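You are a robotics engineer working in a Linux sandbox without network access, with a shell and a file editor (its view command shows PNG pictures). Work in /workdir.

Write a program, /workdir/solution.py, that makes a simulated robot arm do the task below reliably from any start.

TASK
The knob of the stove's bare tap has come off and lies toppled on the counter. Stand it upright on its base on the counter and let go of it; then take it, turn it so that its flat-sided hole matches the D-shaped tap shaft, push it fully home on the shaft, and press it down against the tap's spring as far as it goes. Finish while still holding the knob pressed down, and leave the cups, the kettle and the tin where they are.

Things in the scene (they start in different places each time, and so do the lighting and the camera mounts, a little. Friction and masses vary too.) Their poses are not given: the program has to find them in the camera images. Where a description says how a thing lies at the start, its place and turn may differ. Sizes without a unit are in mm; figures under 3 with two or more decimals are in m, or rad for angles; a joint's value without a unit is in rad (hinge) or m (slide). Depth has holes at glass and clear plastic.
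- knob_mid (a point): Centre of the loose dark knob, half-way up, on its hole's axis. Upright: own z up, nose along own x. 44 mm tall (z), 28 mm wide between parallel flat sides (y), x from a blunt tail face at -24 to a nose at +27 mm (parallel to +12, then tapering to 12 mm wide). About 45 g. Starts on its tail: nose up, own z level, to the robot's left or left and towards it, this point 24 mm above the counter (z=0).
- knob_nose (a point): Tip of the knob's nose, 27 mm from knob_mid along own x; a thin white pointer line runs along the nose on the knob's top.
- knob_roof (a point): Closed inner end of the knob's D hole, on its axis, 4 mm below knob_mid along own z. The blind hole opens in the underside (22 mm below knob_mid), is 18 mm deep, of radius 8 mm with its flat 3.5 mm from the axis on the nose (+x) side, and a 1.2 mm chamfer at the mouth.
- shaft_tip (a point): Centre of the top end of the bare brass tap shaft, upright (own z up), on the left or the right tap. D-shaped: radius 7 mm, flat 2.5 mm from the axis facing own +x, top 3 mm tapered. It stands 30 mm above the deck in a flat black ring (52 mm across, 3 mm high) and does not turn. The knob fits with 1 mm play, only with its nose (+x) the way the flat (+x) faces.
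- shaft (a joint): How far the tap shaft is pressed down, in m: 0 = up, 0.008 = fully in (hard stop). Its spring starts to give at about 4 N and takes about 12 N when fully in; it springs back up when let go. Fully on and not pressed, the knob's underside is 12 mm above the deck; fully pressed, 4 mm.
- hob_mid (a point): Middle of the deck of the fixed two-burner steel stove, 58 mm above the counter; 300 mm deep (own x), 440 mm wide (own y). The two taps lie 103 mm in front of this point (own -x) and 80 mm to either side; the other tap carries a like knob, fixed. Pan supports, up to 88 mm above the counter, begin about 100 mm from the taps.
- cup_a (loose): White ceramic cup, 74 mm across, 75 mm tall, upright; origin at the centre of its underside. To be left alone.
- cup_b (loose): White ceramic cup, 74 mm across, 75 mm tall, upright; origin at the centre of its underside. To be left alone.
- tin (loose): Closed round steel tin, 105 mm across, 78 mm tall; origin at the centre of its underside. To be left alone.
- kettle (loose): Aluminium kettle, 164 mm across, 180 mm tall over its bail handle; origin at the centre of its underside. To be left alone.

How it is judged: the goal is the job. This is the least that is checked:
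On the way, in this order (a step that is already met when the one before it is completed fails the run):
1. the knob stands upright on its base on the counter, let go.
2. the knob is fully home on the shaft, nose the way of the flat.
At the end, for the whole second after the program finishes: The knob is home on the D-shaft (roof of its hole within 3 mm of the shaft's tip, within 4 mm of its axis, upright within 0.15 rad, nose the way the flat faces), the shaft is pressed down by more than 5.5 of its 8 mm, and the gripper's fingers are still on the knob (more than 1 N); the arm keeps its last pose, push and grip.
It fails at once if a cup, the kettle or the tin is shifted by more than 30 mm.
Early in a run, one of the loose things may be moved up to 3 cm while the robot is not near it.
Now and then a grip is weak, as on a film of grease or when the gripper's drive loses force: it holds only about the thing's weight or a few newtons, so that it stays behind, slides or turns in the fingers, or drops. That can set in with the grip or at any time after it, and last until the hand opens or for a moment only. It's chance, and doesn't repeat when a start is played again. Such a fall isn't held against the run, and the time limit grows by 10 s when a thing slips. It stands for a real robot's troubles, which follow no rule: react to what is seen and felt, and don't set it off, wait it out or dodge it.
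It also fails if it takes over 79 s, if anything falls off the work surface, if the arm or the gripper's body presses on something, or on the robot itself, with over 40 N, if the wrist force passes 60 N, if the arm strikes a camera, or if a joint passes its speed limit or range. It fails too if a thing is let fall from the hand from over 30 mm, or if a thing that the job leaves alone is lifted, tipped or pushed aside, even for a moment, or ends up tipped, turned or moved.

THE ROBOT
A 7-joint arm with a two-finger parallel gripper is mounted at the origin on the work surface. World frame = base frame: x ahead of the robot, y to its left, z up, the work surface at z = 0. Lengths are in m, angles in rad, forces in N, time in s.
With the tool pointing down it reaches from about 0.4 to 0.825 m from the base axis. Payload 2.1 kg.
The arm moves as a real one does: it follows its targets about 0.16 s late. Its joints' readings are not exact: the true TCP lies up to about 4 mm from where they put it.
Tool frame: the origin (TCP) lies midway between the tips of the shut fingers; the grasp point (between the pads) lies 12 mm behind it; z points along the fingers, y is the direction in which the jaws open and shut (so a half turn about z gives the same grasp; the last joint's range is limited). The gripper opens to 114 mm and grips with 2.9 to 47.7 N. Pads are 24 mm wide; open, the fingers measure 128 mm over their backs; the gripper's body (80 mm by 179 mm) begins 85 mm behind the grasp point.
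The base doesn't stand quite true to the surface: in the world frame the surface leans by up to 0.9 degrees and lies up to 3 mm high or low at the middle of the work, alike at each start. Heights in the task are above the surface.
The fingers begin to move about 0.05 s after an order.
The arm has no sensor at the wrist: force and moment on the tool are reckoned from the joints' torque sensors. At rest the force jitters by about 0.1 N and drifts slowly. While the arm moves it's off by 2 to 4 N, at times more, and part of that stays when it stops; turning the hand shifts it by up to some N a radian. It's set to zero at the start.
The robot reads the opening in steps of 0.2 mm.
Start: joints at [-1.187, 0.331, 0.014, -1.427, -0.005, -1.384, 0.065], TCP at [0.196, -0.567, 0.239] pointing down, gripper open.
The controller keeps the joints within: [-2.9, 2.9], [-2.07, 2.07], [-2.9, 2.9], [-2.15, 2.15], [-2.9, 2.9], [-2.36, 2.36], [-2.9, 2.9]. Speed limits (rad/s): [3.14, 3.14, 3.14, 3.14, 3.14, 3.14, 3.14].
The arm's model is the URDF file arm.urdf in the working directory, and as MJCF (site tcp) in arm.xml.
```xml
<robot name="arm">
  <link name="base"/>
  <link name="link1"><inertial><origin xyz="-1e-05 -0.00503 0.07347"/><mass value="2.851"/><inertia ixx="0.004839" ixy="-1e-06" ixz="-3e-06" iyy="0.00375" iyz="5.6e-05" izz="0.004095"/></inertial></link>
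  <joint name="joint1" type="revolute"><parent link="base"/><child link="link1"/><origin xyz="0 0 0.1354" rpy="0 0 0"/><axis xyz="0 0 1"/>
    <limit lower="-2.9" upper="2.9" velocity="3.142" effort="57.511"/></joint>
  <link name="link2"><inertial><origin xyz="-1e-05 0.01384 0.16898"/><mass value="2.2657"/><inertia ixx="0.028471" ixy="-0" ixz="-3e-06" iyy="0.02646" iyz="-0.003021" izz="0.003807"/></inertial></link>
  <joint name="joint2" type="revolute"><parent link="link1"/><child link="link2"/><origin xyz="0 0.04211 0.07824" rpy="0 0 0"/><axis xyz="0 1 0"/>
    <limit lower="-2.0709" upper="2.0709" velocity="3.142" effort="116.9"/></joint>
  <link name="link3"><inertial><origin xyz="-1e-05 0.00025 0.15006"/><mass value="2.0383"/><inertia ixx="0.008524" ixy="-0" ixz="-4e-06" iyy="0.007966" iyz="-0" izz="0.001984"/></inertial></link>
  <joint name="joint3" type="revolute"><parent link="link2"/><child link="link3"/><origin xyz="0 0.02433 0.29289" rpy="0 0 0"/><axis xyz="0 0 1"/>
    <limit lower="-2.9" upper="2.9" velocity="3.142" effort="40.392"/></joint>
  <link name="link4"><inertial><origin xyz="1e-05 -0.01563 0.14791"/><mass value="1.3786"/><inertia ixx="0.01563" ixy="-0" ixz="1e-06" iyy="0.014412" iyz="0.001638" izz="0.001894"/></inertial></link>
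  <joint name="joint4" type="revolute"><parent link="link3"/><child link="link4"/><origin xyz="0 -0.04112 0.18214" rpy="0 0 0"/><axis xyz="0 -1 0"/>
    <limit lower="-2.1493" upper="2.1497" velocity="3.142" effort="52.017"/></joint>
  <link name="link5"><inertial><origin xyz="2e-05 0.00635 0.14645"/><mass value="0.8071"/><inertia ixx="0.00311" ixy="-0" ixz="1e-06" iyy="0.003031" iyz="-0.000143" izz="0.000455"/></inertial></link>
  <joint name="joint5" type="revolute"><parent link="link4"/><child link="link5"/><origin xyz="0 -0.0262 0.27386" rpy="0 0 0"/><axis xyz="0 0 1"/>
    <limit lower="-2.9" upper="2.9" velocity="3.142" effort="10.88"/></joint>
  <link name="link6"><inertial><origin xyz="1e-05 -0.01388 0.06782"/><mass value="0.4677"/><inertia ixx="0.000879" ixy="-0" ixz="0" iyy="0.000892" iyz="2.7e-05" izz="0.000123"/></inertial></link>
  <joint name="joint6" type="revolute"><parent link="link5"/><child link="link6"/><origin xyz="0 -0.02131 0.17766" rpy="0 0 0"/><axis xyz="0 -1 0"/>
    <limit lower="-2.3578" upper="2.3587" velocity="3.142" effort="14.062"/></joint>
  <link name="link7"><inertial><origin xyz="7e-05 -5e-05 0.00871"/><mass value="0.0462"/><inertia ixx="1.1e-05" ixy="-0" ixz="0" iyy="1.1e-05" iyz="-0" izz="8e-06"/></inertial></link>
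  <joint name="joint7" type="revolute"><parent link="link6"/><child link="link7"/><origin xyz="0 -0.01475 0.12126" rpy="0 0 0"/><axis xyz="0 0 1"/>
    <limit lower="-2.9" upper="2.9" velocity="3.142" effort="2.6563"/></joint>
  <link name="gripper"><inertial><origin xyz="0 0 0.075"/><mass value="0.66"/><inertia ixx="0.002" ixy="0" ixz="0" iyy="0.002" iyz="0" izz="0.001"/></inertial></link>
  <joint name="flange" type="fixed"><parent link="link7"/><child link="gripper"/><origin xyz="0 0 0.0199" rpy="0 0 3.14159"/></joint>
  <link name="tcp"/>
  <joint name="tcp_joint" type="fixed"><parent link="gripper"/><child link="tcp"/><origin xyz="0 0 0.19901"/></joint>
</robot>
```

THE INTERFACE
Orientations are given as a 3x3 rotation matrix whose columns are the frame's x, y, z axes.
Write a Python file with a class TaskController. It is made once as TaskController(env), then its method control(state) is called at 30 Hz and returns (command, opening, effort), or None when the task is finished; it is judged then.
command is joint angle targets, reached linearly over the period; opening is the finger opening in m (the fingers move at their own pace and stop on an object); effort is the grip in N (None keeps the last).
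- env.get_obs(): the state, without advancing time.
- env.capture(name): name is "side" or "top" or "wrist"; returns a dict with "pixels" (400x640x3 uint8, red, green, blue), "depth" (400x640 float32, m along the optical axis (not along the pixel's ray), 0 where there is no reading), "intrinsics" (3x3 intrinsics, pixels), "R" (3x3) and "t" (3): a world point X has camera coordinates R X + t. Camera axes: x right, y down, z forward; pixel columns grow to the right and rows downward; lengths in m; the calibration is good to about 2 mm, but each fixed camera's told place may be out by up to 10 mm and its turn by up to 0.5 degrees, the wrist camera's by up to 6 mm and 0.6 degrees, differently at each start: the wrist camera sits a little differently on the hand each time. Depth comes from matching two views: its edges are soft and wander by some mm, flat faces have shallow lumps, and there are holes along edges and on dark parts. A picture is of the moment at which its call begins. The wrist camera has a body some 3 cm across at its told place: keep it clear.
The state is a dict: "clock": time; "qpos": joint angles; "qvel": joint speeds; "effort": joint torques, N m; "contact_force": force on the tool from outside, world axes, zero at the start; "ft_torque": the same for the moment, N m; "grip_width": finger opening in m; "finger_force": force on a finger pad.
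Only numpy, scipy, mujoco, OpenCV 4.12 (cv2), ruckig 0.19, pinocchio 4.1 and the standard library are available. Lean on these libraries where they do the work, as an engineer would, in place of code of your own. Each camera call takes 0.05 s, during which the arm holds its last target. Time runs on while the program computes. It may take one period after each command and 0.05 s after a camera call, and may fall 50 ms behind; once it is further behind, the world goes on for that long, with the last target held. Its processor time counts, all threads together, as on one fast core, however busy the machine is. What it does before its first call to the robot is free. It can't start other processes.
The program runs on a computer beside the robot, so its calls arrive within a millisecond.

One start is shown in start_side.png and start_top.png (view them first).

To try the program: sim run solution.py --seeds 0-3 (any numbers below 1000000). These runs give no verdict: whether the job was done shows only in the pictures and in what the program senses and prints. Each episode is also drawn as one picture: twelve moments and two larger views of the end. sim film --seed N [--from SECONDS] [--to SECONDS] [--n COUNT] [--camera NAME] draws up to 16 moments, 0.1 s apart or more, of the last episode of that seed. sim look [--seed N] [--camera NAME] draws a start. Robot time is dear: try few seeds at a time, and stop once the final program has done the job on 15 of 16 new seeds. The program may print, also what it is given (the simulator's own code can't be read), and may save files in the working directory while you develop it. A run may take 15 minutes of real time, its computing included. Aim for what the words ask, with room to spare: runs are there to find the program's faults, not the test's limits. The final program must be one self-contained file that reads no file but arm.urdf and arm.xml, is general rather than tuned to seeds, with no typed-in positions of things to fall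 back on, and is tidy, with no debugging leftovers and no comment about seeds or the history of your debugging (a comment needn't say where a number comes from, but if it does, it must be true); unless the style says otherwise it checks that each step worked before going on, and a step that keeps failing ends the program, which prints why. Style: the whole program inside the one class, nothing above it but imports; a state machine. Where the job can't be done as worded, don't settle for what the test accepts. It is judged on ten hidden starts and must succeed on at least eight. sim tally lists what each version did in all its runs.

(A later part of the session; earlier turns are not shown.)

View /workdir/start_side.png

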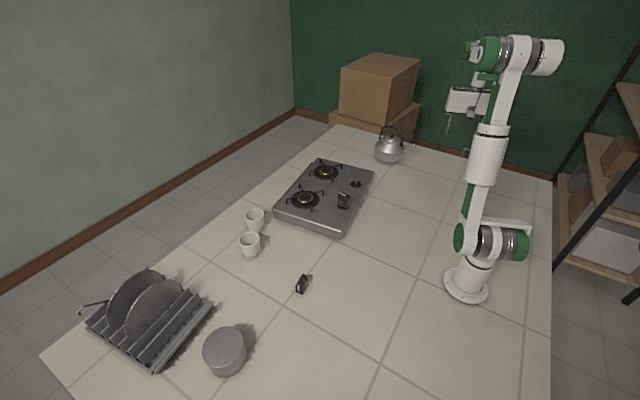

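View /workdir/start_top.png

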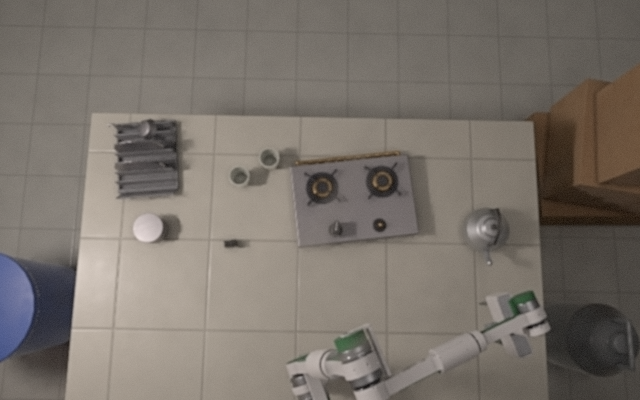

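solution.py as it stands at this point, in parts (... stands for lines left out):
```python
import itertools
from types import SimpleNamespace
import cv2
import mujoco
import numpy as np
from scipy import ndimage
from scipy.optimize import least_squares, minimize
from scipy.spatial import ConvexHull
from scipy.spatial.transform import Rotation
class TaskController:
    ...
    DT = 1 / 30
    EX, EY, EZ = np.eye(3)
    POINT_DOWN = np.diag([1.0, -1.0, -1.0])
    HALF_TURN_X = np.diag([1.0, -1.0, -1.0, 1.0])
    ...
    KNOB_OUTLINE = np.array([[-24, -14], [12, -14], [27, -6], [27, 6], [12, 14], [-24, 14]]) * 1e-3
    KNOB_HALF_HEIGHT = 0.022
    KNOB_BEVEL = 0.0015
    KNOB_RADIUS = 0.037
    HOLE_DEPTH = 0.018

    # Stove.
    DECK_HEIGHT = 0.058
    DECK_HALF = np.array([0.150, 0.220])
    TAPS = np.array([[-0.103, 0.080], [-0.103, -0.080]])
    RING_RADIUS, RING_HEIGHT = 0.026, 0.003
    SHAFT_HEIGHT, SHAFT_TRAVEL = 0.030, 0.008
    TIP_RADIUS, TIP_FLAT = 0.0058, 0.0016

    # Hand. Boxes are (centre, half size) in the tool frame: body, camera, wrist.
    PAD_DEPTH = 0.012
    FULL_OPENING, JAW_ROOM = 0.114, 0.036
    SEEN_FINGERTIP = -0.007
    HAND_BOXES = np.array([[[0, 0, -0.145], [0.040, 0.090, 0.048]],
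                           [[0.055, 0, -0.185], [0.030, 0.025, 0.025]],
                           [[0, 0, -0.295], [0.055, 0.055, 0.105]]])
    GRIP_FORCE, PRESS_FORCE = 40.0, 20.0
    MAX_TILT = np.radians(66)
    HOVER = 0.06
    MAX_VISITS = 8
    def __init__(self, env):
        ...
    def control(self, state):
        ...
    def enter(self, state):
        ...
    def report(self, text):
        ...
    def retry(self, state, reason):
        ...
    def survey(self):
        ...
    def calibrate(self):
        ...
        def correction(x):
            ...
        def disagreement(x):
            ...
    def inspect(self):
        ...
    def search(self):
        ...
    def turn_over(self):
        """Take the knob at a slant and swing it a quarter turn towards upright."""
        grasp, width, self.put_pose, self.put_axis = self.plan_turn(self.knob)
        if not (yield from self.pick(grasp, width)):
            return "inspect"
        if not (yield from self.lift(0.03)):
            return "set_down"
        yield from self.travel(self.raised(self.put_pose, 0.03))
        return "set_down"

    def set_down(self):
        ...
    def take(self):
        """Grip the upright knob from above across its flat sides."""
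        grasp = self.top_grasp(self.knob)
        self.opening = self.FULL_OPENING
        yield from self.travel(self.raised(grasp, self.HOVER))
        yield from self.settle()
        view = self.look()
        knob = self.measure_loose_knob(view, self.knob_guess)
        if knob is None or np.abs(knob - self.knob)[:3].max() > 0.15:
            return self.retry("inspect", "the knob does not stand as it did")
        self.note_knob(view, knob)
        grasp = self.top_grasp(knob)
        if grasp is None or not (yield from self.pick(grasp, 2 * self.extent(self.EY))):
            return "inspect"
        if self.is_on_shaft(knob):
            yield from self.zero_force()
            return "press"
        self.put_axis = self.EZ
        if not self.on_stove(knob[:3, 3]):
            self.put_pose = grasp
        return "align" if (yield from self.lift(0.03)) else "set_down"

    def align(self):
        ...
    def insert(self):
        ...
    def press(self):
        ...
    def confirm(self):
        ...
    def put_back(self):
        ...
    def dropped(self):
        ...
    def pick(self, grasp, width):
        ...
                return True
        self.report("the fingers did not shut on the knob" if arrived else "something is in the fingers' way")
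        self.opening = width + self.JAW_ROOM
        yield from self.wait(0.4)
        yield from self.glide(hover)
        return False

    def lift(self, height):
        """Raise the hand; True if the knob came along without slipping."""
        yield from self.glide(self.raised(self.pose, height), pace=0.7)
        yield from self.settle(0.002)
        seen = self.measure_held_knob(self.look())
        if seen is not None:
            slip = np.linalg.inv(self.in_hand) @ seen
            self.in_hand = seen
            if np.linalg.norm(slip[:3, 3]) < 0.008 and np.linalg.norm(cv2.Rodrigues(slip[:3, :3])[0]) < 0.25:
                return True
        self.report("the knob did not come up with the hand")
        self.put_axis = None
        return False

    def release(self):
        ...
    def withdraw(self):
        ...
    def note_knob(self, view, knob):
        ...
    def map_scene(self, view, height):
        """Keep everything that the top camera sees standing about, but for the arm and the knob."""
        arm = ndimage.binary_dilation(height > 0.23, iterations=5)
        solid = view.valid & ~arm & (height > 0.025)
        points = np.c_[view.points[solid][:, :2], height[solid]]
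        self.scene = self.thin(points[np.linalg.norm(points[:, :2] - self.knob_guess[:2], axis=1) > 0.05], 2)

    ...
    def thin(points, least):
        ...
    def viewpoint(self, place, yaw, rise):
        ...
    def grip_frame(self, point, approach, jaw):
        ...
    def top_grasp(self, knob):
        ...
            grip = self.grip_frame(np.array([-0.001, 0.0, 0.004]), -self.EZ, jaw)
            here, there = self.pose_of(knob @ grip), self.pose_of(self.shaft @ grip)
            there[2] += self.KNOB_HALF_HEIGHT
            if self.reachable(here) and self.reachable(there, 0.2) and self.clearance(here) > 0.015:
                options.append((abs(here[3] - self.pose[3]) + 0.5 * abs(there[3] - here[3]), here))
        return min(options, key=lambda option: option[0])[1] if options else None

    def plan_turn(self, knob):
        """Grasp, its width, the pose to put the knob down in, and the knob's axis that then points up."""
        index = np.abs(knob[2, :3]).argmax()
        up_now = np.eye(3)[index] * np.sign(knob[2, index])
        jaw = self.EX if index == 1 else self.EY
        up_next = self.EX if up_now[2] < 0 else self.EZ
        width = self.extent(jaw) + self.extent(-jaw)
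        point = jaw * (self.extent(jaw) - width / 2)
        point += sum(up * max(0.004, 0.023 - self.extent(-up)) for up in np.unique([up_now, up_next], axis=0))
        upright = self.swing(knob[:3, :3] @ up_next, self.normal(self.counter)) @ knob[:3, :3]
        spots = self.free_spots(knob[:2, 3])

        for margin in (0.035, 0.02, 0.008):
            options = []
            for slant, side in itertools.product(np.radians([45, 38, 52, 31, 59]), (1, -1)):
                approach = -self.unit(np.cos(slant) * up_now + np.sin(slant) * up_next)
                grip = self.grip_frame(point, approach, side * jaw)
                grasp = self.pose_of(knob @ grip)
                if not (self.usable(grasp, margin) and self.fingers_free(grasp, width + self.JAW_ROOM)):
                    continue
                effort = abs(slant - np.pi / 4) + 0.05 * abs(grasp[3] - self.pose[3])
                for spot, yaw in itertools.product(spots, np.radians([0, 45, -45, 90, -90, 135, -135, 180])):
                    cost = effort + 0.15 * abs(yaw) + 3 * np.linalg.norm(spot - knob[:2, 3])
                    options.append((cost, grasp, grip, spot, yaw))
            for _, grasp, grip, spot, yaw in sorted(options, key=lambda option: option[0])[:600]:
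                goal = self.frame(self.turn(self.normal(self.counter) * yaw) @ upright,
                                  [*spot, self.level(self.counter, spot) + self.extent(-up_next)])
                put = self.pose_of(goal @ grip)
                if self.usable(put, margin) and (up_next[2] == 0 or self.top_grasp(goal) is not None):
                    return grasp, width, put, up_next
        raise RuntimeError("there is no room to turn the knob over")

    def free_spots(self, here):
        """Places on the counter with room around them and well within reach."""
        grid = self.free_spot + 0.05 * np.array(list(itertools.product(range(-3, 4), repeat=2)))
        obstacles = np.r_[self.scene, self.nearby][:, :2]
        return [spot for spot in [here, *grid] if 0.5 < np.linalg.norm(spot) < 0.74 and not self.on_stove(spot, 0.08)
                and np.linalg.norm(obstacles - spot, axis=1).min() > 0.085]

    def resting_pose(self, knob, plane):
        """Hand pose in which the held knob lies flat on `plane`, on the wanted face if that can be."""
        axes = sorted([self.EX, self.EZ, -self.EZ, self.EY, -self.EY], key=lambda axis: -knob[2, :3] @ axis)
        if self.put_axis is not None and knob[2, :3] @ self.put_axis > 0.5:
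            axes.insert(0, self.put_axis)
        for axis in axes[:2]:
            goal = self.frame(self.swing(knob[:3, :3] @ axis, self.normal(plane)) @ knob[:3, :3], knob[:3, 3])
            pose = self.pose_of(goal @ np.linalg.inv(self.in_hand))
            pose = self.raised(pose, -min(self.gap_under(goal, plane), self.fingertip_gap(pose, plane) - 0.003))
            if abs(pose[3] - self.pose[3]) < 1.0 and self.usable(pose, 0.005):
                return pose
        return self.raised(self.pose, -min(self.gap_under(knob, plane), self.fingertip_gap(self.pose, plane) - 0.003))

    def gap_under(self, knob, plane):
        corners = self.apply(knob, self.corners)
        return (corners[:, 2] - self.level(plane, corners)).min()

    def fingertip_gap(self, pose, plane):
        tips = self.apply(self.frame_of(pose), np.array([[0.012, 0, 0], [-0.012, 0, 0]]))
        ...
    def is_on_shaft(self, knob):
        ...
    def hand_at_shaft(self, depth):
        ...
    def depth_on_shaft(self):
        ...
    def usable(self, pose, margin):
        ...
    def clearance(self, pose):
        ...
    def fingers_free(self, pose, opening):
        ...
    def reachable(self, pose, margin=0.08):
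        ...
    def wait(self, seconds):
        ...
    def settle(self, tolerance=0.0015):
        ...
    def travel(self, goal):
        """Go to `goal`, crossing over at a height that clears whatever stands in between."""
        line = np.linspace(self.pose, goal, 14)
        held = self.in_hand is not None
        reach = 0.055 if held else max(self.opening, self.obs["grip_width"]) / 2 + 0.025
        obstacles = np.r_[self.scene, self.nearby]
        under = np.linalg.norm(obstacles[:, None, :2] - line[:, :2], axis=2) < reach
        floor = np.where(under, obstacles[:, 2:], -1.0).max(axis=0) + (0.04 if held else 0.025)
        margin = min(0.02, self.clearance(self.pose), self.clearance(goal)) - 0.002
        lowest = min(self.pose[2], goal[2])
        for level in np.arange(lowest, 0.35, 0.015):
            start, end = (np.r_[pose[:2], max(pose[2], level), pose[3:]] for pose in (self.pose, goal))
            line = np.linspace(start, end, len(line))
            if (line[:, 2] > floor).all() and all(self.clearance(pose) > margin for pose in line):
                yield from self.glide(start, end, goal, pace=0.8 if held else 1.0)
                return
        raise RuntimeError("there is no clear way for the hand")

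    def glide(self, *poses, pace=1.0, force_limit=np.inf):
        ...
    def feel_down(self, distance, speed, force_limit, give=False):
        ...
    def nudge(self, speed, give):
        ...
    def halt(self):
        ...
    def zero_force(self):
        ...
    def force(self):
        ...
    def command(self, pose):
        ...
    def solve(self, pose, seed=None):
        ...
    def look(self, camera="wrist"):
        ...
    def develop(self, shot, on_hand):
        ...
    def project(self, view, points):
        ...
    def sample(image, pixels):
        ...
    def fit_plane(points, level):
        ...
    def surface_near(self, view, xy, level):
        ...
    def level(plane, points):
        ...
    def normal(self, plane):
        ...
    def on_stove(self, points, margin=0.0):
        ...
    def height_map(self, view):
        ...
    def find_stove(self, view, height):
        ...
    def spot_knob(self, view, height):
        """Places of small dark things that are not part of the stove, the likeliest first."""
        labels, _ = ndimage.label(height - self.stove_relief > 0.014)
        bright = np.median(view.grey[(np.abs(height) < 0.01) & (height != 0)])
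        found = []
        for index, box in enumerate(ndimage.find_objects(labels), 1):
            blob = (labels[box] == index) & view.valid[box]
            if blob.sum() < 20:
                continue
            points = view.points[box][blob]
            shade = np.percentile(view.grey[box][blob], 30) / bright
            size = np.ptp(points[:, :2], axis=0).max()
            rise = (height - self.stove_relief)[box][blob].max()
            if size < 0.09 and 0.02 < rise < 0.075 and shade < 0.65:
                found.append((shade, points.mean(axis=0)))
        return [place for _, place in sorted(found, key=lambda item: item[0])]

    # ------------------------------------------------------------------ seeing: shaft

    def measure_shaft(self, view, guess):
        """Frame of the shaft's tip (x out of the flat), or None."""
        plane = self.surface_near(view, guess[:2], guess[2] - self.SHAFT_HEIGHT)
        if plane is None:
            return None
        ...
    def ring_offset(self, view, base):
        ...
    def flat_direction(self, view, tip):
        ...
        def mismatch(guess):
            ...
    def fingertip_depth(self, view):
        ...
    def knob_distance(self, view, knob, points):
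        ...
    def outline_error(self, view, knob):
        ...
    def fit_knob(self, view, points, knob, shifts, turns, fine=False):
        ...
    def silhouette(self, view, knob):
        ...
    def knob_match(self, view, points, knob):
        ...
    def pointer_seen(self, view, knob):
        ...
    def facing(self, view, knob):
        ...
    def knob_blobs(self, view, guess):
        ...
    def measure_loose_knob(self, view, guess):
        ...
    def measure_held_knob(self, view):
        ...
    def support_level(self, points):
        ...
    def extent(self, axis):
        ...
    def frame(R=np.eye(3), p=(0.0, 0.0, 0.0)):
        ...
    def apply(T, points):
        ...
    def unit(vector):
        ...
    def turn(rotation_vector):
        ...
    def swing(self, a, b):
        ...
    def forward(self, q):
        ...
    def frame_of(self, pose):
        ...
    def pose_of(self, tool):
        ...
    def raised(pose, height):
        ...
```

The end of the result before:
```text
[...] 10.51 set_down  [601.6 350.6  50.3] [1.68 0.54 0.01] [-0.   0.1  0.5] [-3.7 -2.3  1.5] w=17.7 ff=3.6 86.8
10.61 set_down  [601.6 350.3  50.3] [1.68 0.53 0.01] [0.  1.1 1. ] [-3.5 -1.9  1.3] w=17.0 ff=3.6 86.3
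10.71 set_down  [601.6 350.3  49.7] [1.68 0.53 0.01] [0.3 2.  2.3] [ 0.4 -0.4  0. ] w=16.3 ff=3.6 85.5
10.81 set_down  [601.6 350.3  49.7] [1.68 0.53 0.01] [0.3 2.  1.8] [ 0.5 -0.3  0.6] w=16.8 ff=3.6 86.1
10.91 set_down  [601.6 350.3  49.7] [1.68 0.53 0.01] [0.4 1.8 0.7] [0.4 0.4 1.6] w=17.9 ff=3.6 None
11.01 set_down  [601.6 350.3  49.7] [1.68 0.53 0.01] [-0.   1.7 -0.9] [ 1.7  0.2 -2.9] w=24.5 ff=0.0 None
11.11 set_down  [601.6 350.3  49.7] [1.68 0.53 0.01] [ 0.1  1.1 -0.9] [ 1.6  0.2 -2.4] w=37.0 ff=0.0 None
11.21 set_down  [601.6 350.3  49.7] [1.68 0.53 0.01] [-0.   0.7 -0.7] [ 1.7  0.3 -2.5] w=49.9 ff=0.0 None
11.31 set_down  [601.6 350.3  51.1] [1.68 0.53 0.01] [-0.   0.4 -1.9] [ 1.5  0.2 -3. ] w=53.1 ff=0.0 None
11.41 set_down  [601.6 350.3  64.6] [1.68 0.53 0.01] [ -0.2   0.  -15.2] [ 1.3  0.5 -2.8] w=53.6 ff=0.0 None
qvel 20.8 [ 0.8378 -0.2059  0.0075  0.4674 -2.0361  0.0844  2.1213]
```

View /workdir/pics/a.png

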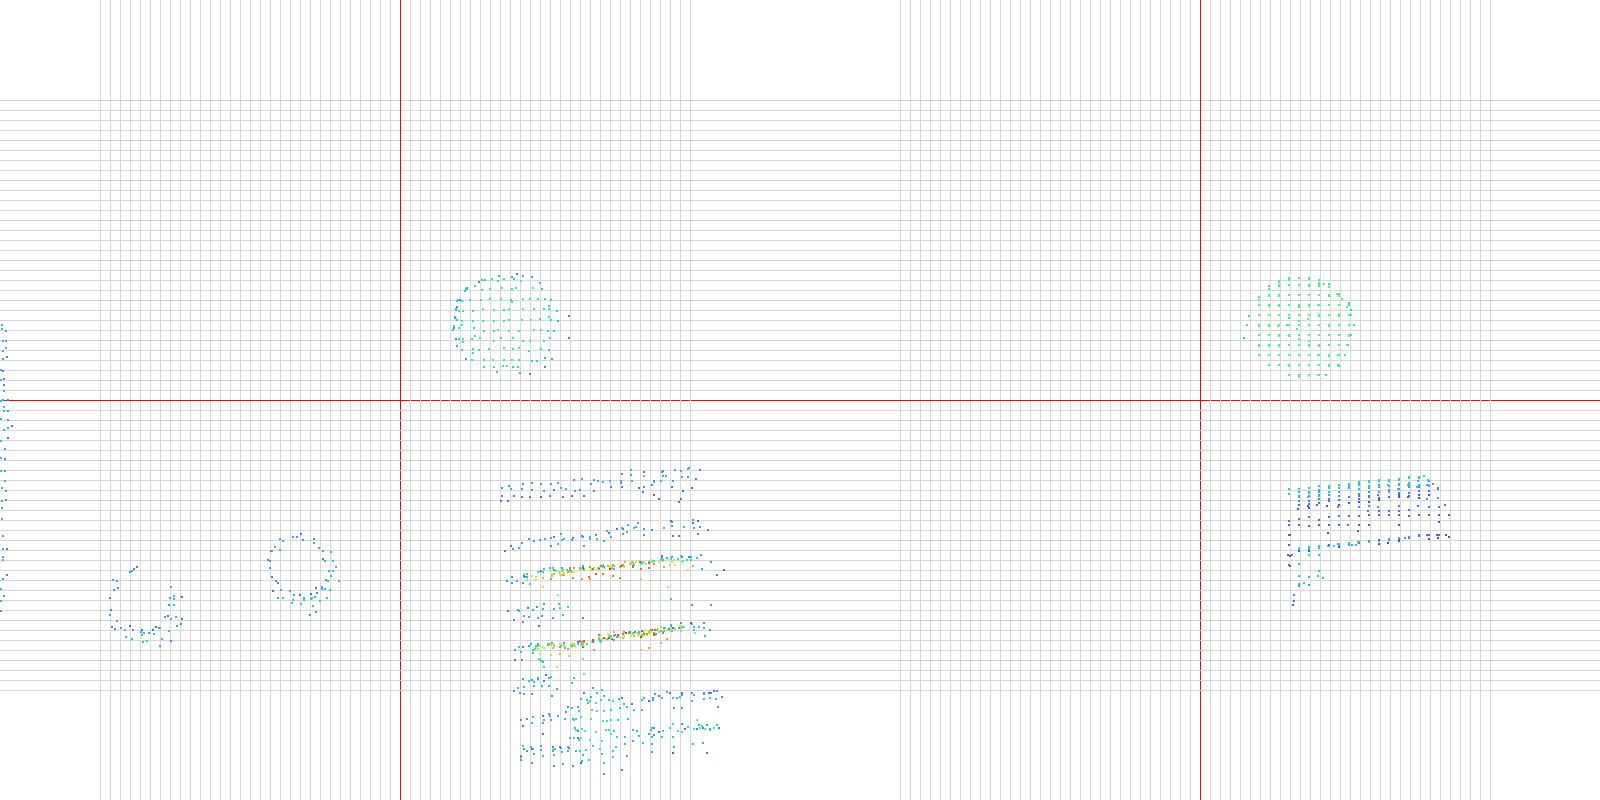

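```bash
cd /workdir; python - <<'E'
s=open('solution.py').read()
a=s.index("    def plan_turn(self, knob):"); b=s.index("    def resting_pose(")
s=s[:a]+'''    def plan_turn(self, knob):
        """A move that turns the knob a quarter towards upright or, where there is no room for
        that, one that only carries it into the open. See plan_move for what is returned."""
        index = np.abs(knob[2, :3]).argmax()
        up_now = np.eye(3)[index] * np.sign(knob[2, index])
        up_next = self.EX if up_now[2] < 0 else self.EZ
        for up, margin, room in ((up_next, 0.03, 0.09), (up_next, 0.018, 0.09), (up_now, 0.015, 0.17),
                                 (up_next, 0.006, 0.09), (up_now, 0.004, 0.13)):
            plan = self.plan_move(knob, up_now, up, margin, self.free_spots(knob[:2, 3], room))
            if plan is not None:
                return plan
        raise RuntimeError("there is no room to take hold of the knob")

    def plan_move(self, knob, up_now, up_next, margin, spots):
        """Grasp, its width, the pose to put the knob down in at one of `spots`, and the knob's
        axis that then points up; None if the hand cannot keep `margin` from everything."""
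        jaw = self.EX if up_now[1] else self.EY
        width = self.extent(jaw) + self.extent(-jaw)
        point = jaw * (self.extent(jaw) - width / 2)
        point += sum(up * max(0.004, 0.023 - self.extent(-up)) for up in np.unique([up_now, up_next], axis=0))
        if up_now @ up_next:
            lean, slants, usual = np.cross(jaw, up_now), (0, 20, -20, 35, -35), 0
            spots = [spot for spot in spots if np.linalg.norm(spot - knob[:2, 3]) > 0.03]
        else:
            lean, slants, usual = up_next, (45, 38, 52, 31, 59), 45
        options = []
        for slant, side in itertools.product(slants, (1, -1)):
            approach = -np.cos(np.radians(slant)) * up_now - np.sin(np.radians(slant)) * lean
            grip = self.grip_frame(point, approach, side * jaw)
            grasp = self.pose_of(knob @ grip)
            if not (self.usable(grasp, margin) and self.fingers_free(grasp, width + self.JAW_ROOM)):
                continue
            effort = np.radians(abs(slant - usual)) + 0.05 * abs(grasp[3] - self.pose[3])
            for spot, yaw in itertools.product(spots, np.radians([0, 45, -45, 90, -90, 135, -135, 180])):
                cost = effort + 0.15 * abs(yaw) + 3 * np.linalg.norm(spot - knob[:2, 3])
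                options.append((cost, grasp, grip, spot, yaw))
        up = self.normal(self.counter)
        turned = self.swing(knob[:3, :3] @ up_next, up) @ knob[:3, :3]
        for _, grasp, grip, spot, yaw in sorted(options, key=lambda option: option[0])[:600]:
            goal = self.frame(self.turn(up * yaw) @ turned, [*spot, self.level(self.counter, spot) + self.extent(-up_next)])
            put = self.pose_of(goal @ grip)
            if self.usable(put, margin) and (up_next[2] < 1 or self.top_grasp(goal) is not None):
                return grasp, width, put, up_next
        return None

    def free_spots(self, here, room):
        """Places on the counter, well within reach, with `room` around them."""
        grid = self.free_spot + 0.04 * np.array(list(itertools.product(range(-5, 6), repeat=2)))
        obstacles = np.r_[self.scene, self.nearby][:, :2]
        return [spot for spot in [here, *grid] if 0.5 < np.linalg.norm(spot) < 0.74
                and np.linalg.norm(obstacles - spot, axis=1).min() > room]

'''+s[b:]
s=s.replace('''        """Keep everything that the top camera sees standing about, but for the arm and the knob."""
''','''        """Keep everything that the top camera sees standing about, but for the arm and the knob.
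        That camera sees thin things too low, so nothing off the stove counts as lower than the tin."""
''').replace('''        points = np.c_[view.points[solid][:, :2], height[solid]]
''','''        height = np.where(self.on_stove(view.points, 0.02), height, np.maximum(height + 0.005, self.TIN_HEIGHT))
        points = np.c_[view.points[solid][:, :2], height[solid]]
''').replace("    # Hand. Boxes","    TIN_HEIGHT = 0.078\n\n    # Hand. Boxes")
s=s.replace("0.0058, 0.0016\n\n    TIN","0.0058, 0.0016\n    TIN").replace("    # Stove.\n","    # Stove and counter.\n")
a=s.index("        labels, _ = ndimage.label(height - self.stove_relief"); b=s.index("    # ------------------------------------------------------------------ seeing: shaft")
s=s[:a]+'''        rise = height - self.stove_relief
        shade = view.grey / np.median(view.grey[(np.abs(height) < 0.01) & (height != 0)])
        found = []
        # The second mask parts the knob from a light thing that it lies against.
        for rank, mask in enumerate((rise > 0.014, (rise > 0.014) & (shade < 0.6))):
            labels, _ = ndimage.label(mask)
            for index, box in enumerate(ndimage.find_objects(labels), 1):
                blob = (labels[box] == index) & view.valid[box]
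                if blob.sum() < 20:
                    continue
                points, darkness = view.points[box][blob], np.percentile(shade[box][blob], 30)
                middle = points.mean(axis=0)
                small = np.ptp(points[:, :2], axis=0).max() < 0.09 and 0.02 < rise[box][blob].max() < 0.075
                new = all(np.linalg.norm(middle - place) > 0.04 for _, place in found)
                if small and new and darkness < 0.65 and np.hypot(*middle[:2]) < 0.85:
                    found.append((rank + darkness, middle))
        return [place for _, place in sorted(found, key=lambda item: item[0])]

'''+s[b:]
s=s.replace("self.lift(0.03)","self.lift()").replace('''    def lift(self, height):
        """Raise the hand; True if the knob came along without slipping."""
        yield from self.glide(self.raised(self.pose, height), pace=0.7)''','''    def lift(self):
        """Raise the hand a little; True if the knob came along, firmly held."""
        yield from self.glide(self.raised(self.pose, 0.016), pace=0.6)''')
s=s.replace('''            if np.linalg.norm(slip[:3, 3]) < 0.008 and np.linalg.norm(cv2.Rodrigues(slip[:3, :3])[0]) < 0.25:
                return True
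        self.report("the knob did not come up with the hand")''','''            in_place = np.linalg.norm(slip[:3, 3]) < 0.006 and np.linalg.norm(cv2.Rodrigues(slip[:3, :3])[0]) < 0.2
            if in_place and self.obs["finger_force"] > 0.5 * self.GRIP_FORCE:
                return True
        self.report("the knob is not firmly held")''')
s=s.replace('''        lowest = min(self.pose[2], goal[2])
''','''        lowest = max(min(self.pose[2], goal[2]), self.level(self.counter, goal) + 0.045 if held else 0.0)
''')
open('solution.py','w').write(s)
E
cat > dev/fault.py <<'E'

class TaskController(TaskController):
    KIND,STATE,AT=__F__
    t_in=None; over=False
    def control(s, st):
        r=super().control(st)
        if r is None or s.over: return r
        if s.t_in is None and s.state==s.STATE and s.in_hand is not None: s.t_in=st['clock']
        if s.t_in is None or st['clock']<s.t_in+s.AT: return r
        if s.KIND=='drop':
            if st['clock']>s.t_in+s.AT+0.2: s.over=True
            return r[0],0.034,r[2]
        if r[1]>0.01: s.over=True; return r
        return r[0],r[1],2.9
E
cat > dev/ft.sh <<'E'
# usage: ft.sh seed "('drop','align',1.0)"
cd /workdir; n=dev/f_$1.py; sed "s/__F__/$2/" dev/fault.py > /tmp/f_$1.txt; python dev/mk.py; cat dev/dbg.py /tmp/f_$1.txt > $n; echo "== $2"; sim run $n --seeds $1
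E
python dev/mk.py; sim run dev/dbg.py --seeds 6; bash dev/ft.sh 7 "('drop','turn_over',1.7)"; bash dev/ft.sh 8 "('drop','align',1.0)";  bash dev/ft.sh 9 "('weak','insert',0.5)"; bash dev/ft.sh 10 "('drop','align',2.4)"
```

```text
seed 6: ran (46.07 s, 0.27 s of it while the program computed)
  peaks (forces smoothed over 0.04 s; joint_speed as a share of its limit): {'wrist_N': 19.62, 'joint_speed': 0.65}
  printed:
     25.8 s  take: the knob is not firmly held
     31.2 s  take: the knob is not firmly held
     44.8 s  confirm: knob 3.6 mm above the deck, pushed with 19.4 N
    r_17848_369 survey@0.0 calibrate@0.0 inspect@4.6 turn_over@6.4 [held d=[-0.   0.2 -0.1] a=0.022] set_down@10.8 [held d=[ 0.1 -0.1 -0.1] a=0.005] inspect@13.1 turn_over@13.8 [held d=[ 0.1  0.1 -1.3] a=0.004] set_down@19.0 [held d=[-0.4  0.  -0.1] a=0.003] inspect@21.3 take@22.6 [held d=[ 0.3  0.2 15. ] a=0.006] set_down@25.8 [held d=[-0.1 -0.1  0.3] a=0.000] inspect@27.3 take@28.0 [held d=[-0.2  0.3 14.6] a=0.009] set_down@31.2 [held d=[-0.  -0.1  0.4] a=0.001] inspect@32.7 take@33.4 [held d=[-0.1  0.1 -0.2] a=0.007] align@36.5 [shaft d=[ 0.1 -0.2  0.2] yaw=-1.061/-1.066] [held d=[ 0. -0. -0.] a=0.003] insert@40.4 press@41.9 confirm@44.5 [held d=[ 0.2  1.2 -0.2] a=0.011] done@44.8
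seed 6 drawn, picture: /workdir/pics/film_17_6.png
1 run
== ('drop','turn_over',1.7)
seed 7: stopped at 55.85 s: the program stopped with an error, or used up its computing time (55.85 s, 0.68 s of it while the program computed)
  peaks (forces smoothed over 0.04 s; joint_speed as a share of its limit): {'wrist_N': 5.48, 'joint_speed': 0.65}
  printed:
    Traceback (most recent call last):
      File "/workdir/dev/f_7.py", line 1113, in control
        r=super().control(st)
      File "/workdir/dev/f_7.py", line 1106, in control
        print(name,' '.join(s.ev)); pickle.dump((s.L,s.V),open(f'/workdir/data/{name}.pk','wb'))
                                    ~~~~~~~~~~~^^^^^^^^^^^^^^^^^^^^^^^^^^^^^^^^^^^^^^^^^^^^^^^^^
    OSError: [Errno 27] File too large
     10.6 s  turn_over: the knob is not firmly held
     22.6 s  turn_over: the knob is not firmly held
     55.9 s  set_down: giving up: 'inspect' was tried 8 times without getting the job done
    r_17948_305 survey@0.0 calibrate@0.0 inspect@4.4 turn_over@7.6 [held d=[-6.1  0.  12.9] a=0.005] set_down@10.6 [held d=[-0.2  0.1  0.7] a=0.004] inspect@12.0 turn_over@12.8 [held d=[-0.1 -0.1 -0.3] a=0.010] set_down@16.6 [held d=[ 0.1 -0.   0.1] a=0.006] inspect@18.9 turn_over@19.8 [held d=[-0.3 -0.2 14.1] a=0.014] set_down@22.6 [held d=[ 0.2 -0.1  0.6] a=0.003] inspect@24.1 turn_over@24.6 [held d=[-0.2 -0.2 -0.2] a=0.013] set_down@28.3 [held d=[-0.   0.1  0.1] a=0.003] inspect@30.6 turn_over@31.1 [held d=[ 0.2 -0.1 -0.1] a=0.011] set_down@34.7 [held d=[-0.   0.1 -0.1] a=0.004] inspect@37.0 turn_over@37.5 [held d=[ 0.1 -0.4 -0.3] a=0.013] set_down@41.1 [held d=[-0.1  0.3  0. ] a=0.001] inspect@43.2 turn_over@43.8 [held d=[-0.1 -0.2 -0.1] a=0.013] set_down@47.4 [held d=[-0.   0.2 -0. ] a=0.002] inspect@49.5 turn_over@50.1 [held d=[-0.2 -0.2 -0.2] a=0.011] set_down@53.7 [held d=[0.  0.1 0. ] a=0.004] inspect@55.9
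seed 7 drawn, picture: /workdir/pics/film_18_7.png
1 run
== ('drop','align',1.0)
seed 8: stopped at 76.02 s: the program stopped with an error, or used up its computing time (76.02 s, 0.82 s of it while the program computed)
  peaks (forces smoothed over 0.04 s; joint_speed as a share of its limit): {'wrist_N': 3.81, 'joint_speed': 0.69}
  printed:
    Traceback (most recent call last):
      File "/workdir/dev/f_8.py", line 1113, in control
        r=super().control(st)
      File "/workdir/dev/f_8.py", line 1106, in control
        print(name,' '.join(s.ev)); pickle.dump((s.L,s.V),open(f'/workdir/data/{name}.pk','wb'))
                                    ~~~~~~~~~~~^^^^^^^^^^^^^^^^^^^^^^^^^^^^^^^^^^^^^^^^^^^^^^^^^
    OSError: [Errno 27] File too large
     26.9 s  dropped: the knob has left the hand
    r_18042_8737 survey@0.0 calibrate@0.0 inspect@4.7 turn_over@6.4 [held d=[0.2 0.1 0.4] a=0.019] set_down@10.4 [held d=[ 0.  -0.  -0.1] a=0.002] inspect@12.7 turn_over@13.2 [held d=[ 0.3 -0.  -0.6] a=0.006] set_down@18.4 [held d=[-0.5  0.  -0.3] a=0.005] inspect@21.0 take@22.4 [held d=[0.3 0.2 0.2] a=0.009] align@25.3 dropped@26.9 inspect@27.7 turn_over@33.6 [held d=[-1.2 -1.1  0.4] a=0.005] set_down@39.5 [held d=[ 0.  -0.2 -0.2] a=0.002] inspect@41.9 turn_over@45.1 [held d=[-1.1 -1.1  0.3] a=0.001] set_down@50.8 [held d=[-0. -0.  0.] a=0.001] inspect@53.1 turn_over@56.4 [held d=[-1.1 -1.   0.3] a=0.006] set_down@62.1 [held d=[-0.1 -0.2 -0. ] a=0.001] inspect@64.5 turn_over@67.7 [held d=[-1.2 -1.   0.2] a=0.004] set_down@73.4 [held d=[-0.  -0.2 -0. ] a=0.002]
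seed 8 drawn, picture: /workdir/pics/film_19_8.png
1 run
== ('weak','insert',0.5)
seed 9: ran (36.71 s, 0.17 s of it while the program computed)
  peaks (forces smoothed over 0.04 s; joint_speed as a share of its limit): {'wrist_N': 21.94, 'joint_speed': 0.64}
  printed:
     28.7 s  confirm: knob 9.5 mm above the deck, pushed with 5.9 N
     29.7 s  confirm: the knob is on the shaft but not held down, gripping anew
     35.4 s  confirm: knob 3.9 mm above the deck, pushed with 20.2 N
    r_18096_2941 survey@0.0 calibrate@0.0 inspect@4.7 turn_over@6.1 [held d=[-0.5  0.1 -1.1] a=0.004] set_down@11.3 [held d=[-0.3 -0.  -0.2] a=0.007] inspect@13.6 take@14.8 [held d=[0.2 0.6 0. ] a=0.000] align@20.2 [shaft d=[-0.4  0.2 -0.2] yaw=-0.318/-0.295] [held d=[-0.3 -0.2 -0.1] a=0.007] insert@24.9 press@26.4 confirm@28.4 [held d=[  0.2   0.  -10.8] a=0.006] inspect@29.7 take@30.3 press@32.9 confirm@35.2 [held d=[-0.2  0.1 -0.2] a=0.002] done@35.4
seed 9 drawn, picture: /workdir/pics/film_20_9.png
1 run
== ('drop','align',2.4)
seed 10: ran (42.84 s, 0.36 s of it while the program computed)
  peaks (forces smoothed over 0.04 s; joint_speed as a share of its limit): {'wrist_N': 2.34, 'joint_speed': 0.63}
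  printed:
     31.3 s  dropped: the knob has left the hand
     41.5 s  turn_over: giving up: the hand's path leaves the arm's range
    r_18152_2012 survey@0.0 calibrate@0.0 inspect@4.4 turn_over@7.2 [held d=[ 0.3 -0.1  0.1] a=0.012] set_down@11.1 [held d=[ 0.   0.1 -0.1] a=0.002] inspect@13.3 turn_over@14.1 [held d=[-0.7  0.  -0.6] a=0.005] set_down@19.3 [held d=[-0.6  0.  -0.1] a=0.005] inspect@21.6 take@22.8 [held d=[ 0.4  0.3 -0. ] a=0.003] align@28.3 dropped@31.3 inspect@32.1 turn_over@36.6 [held d=[ 0.5 -1.1 -0. ] a=0.011]
seed 10 drawn, picture: /workdir/pics/film_21_10.png
1 run
```

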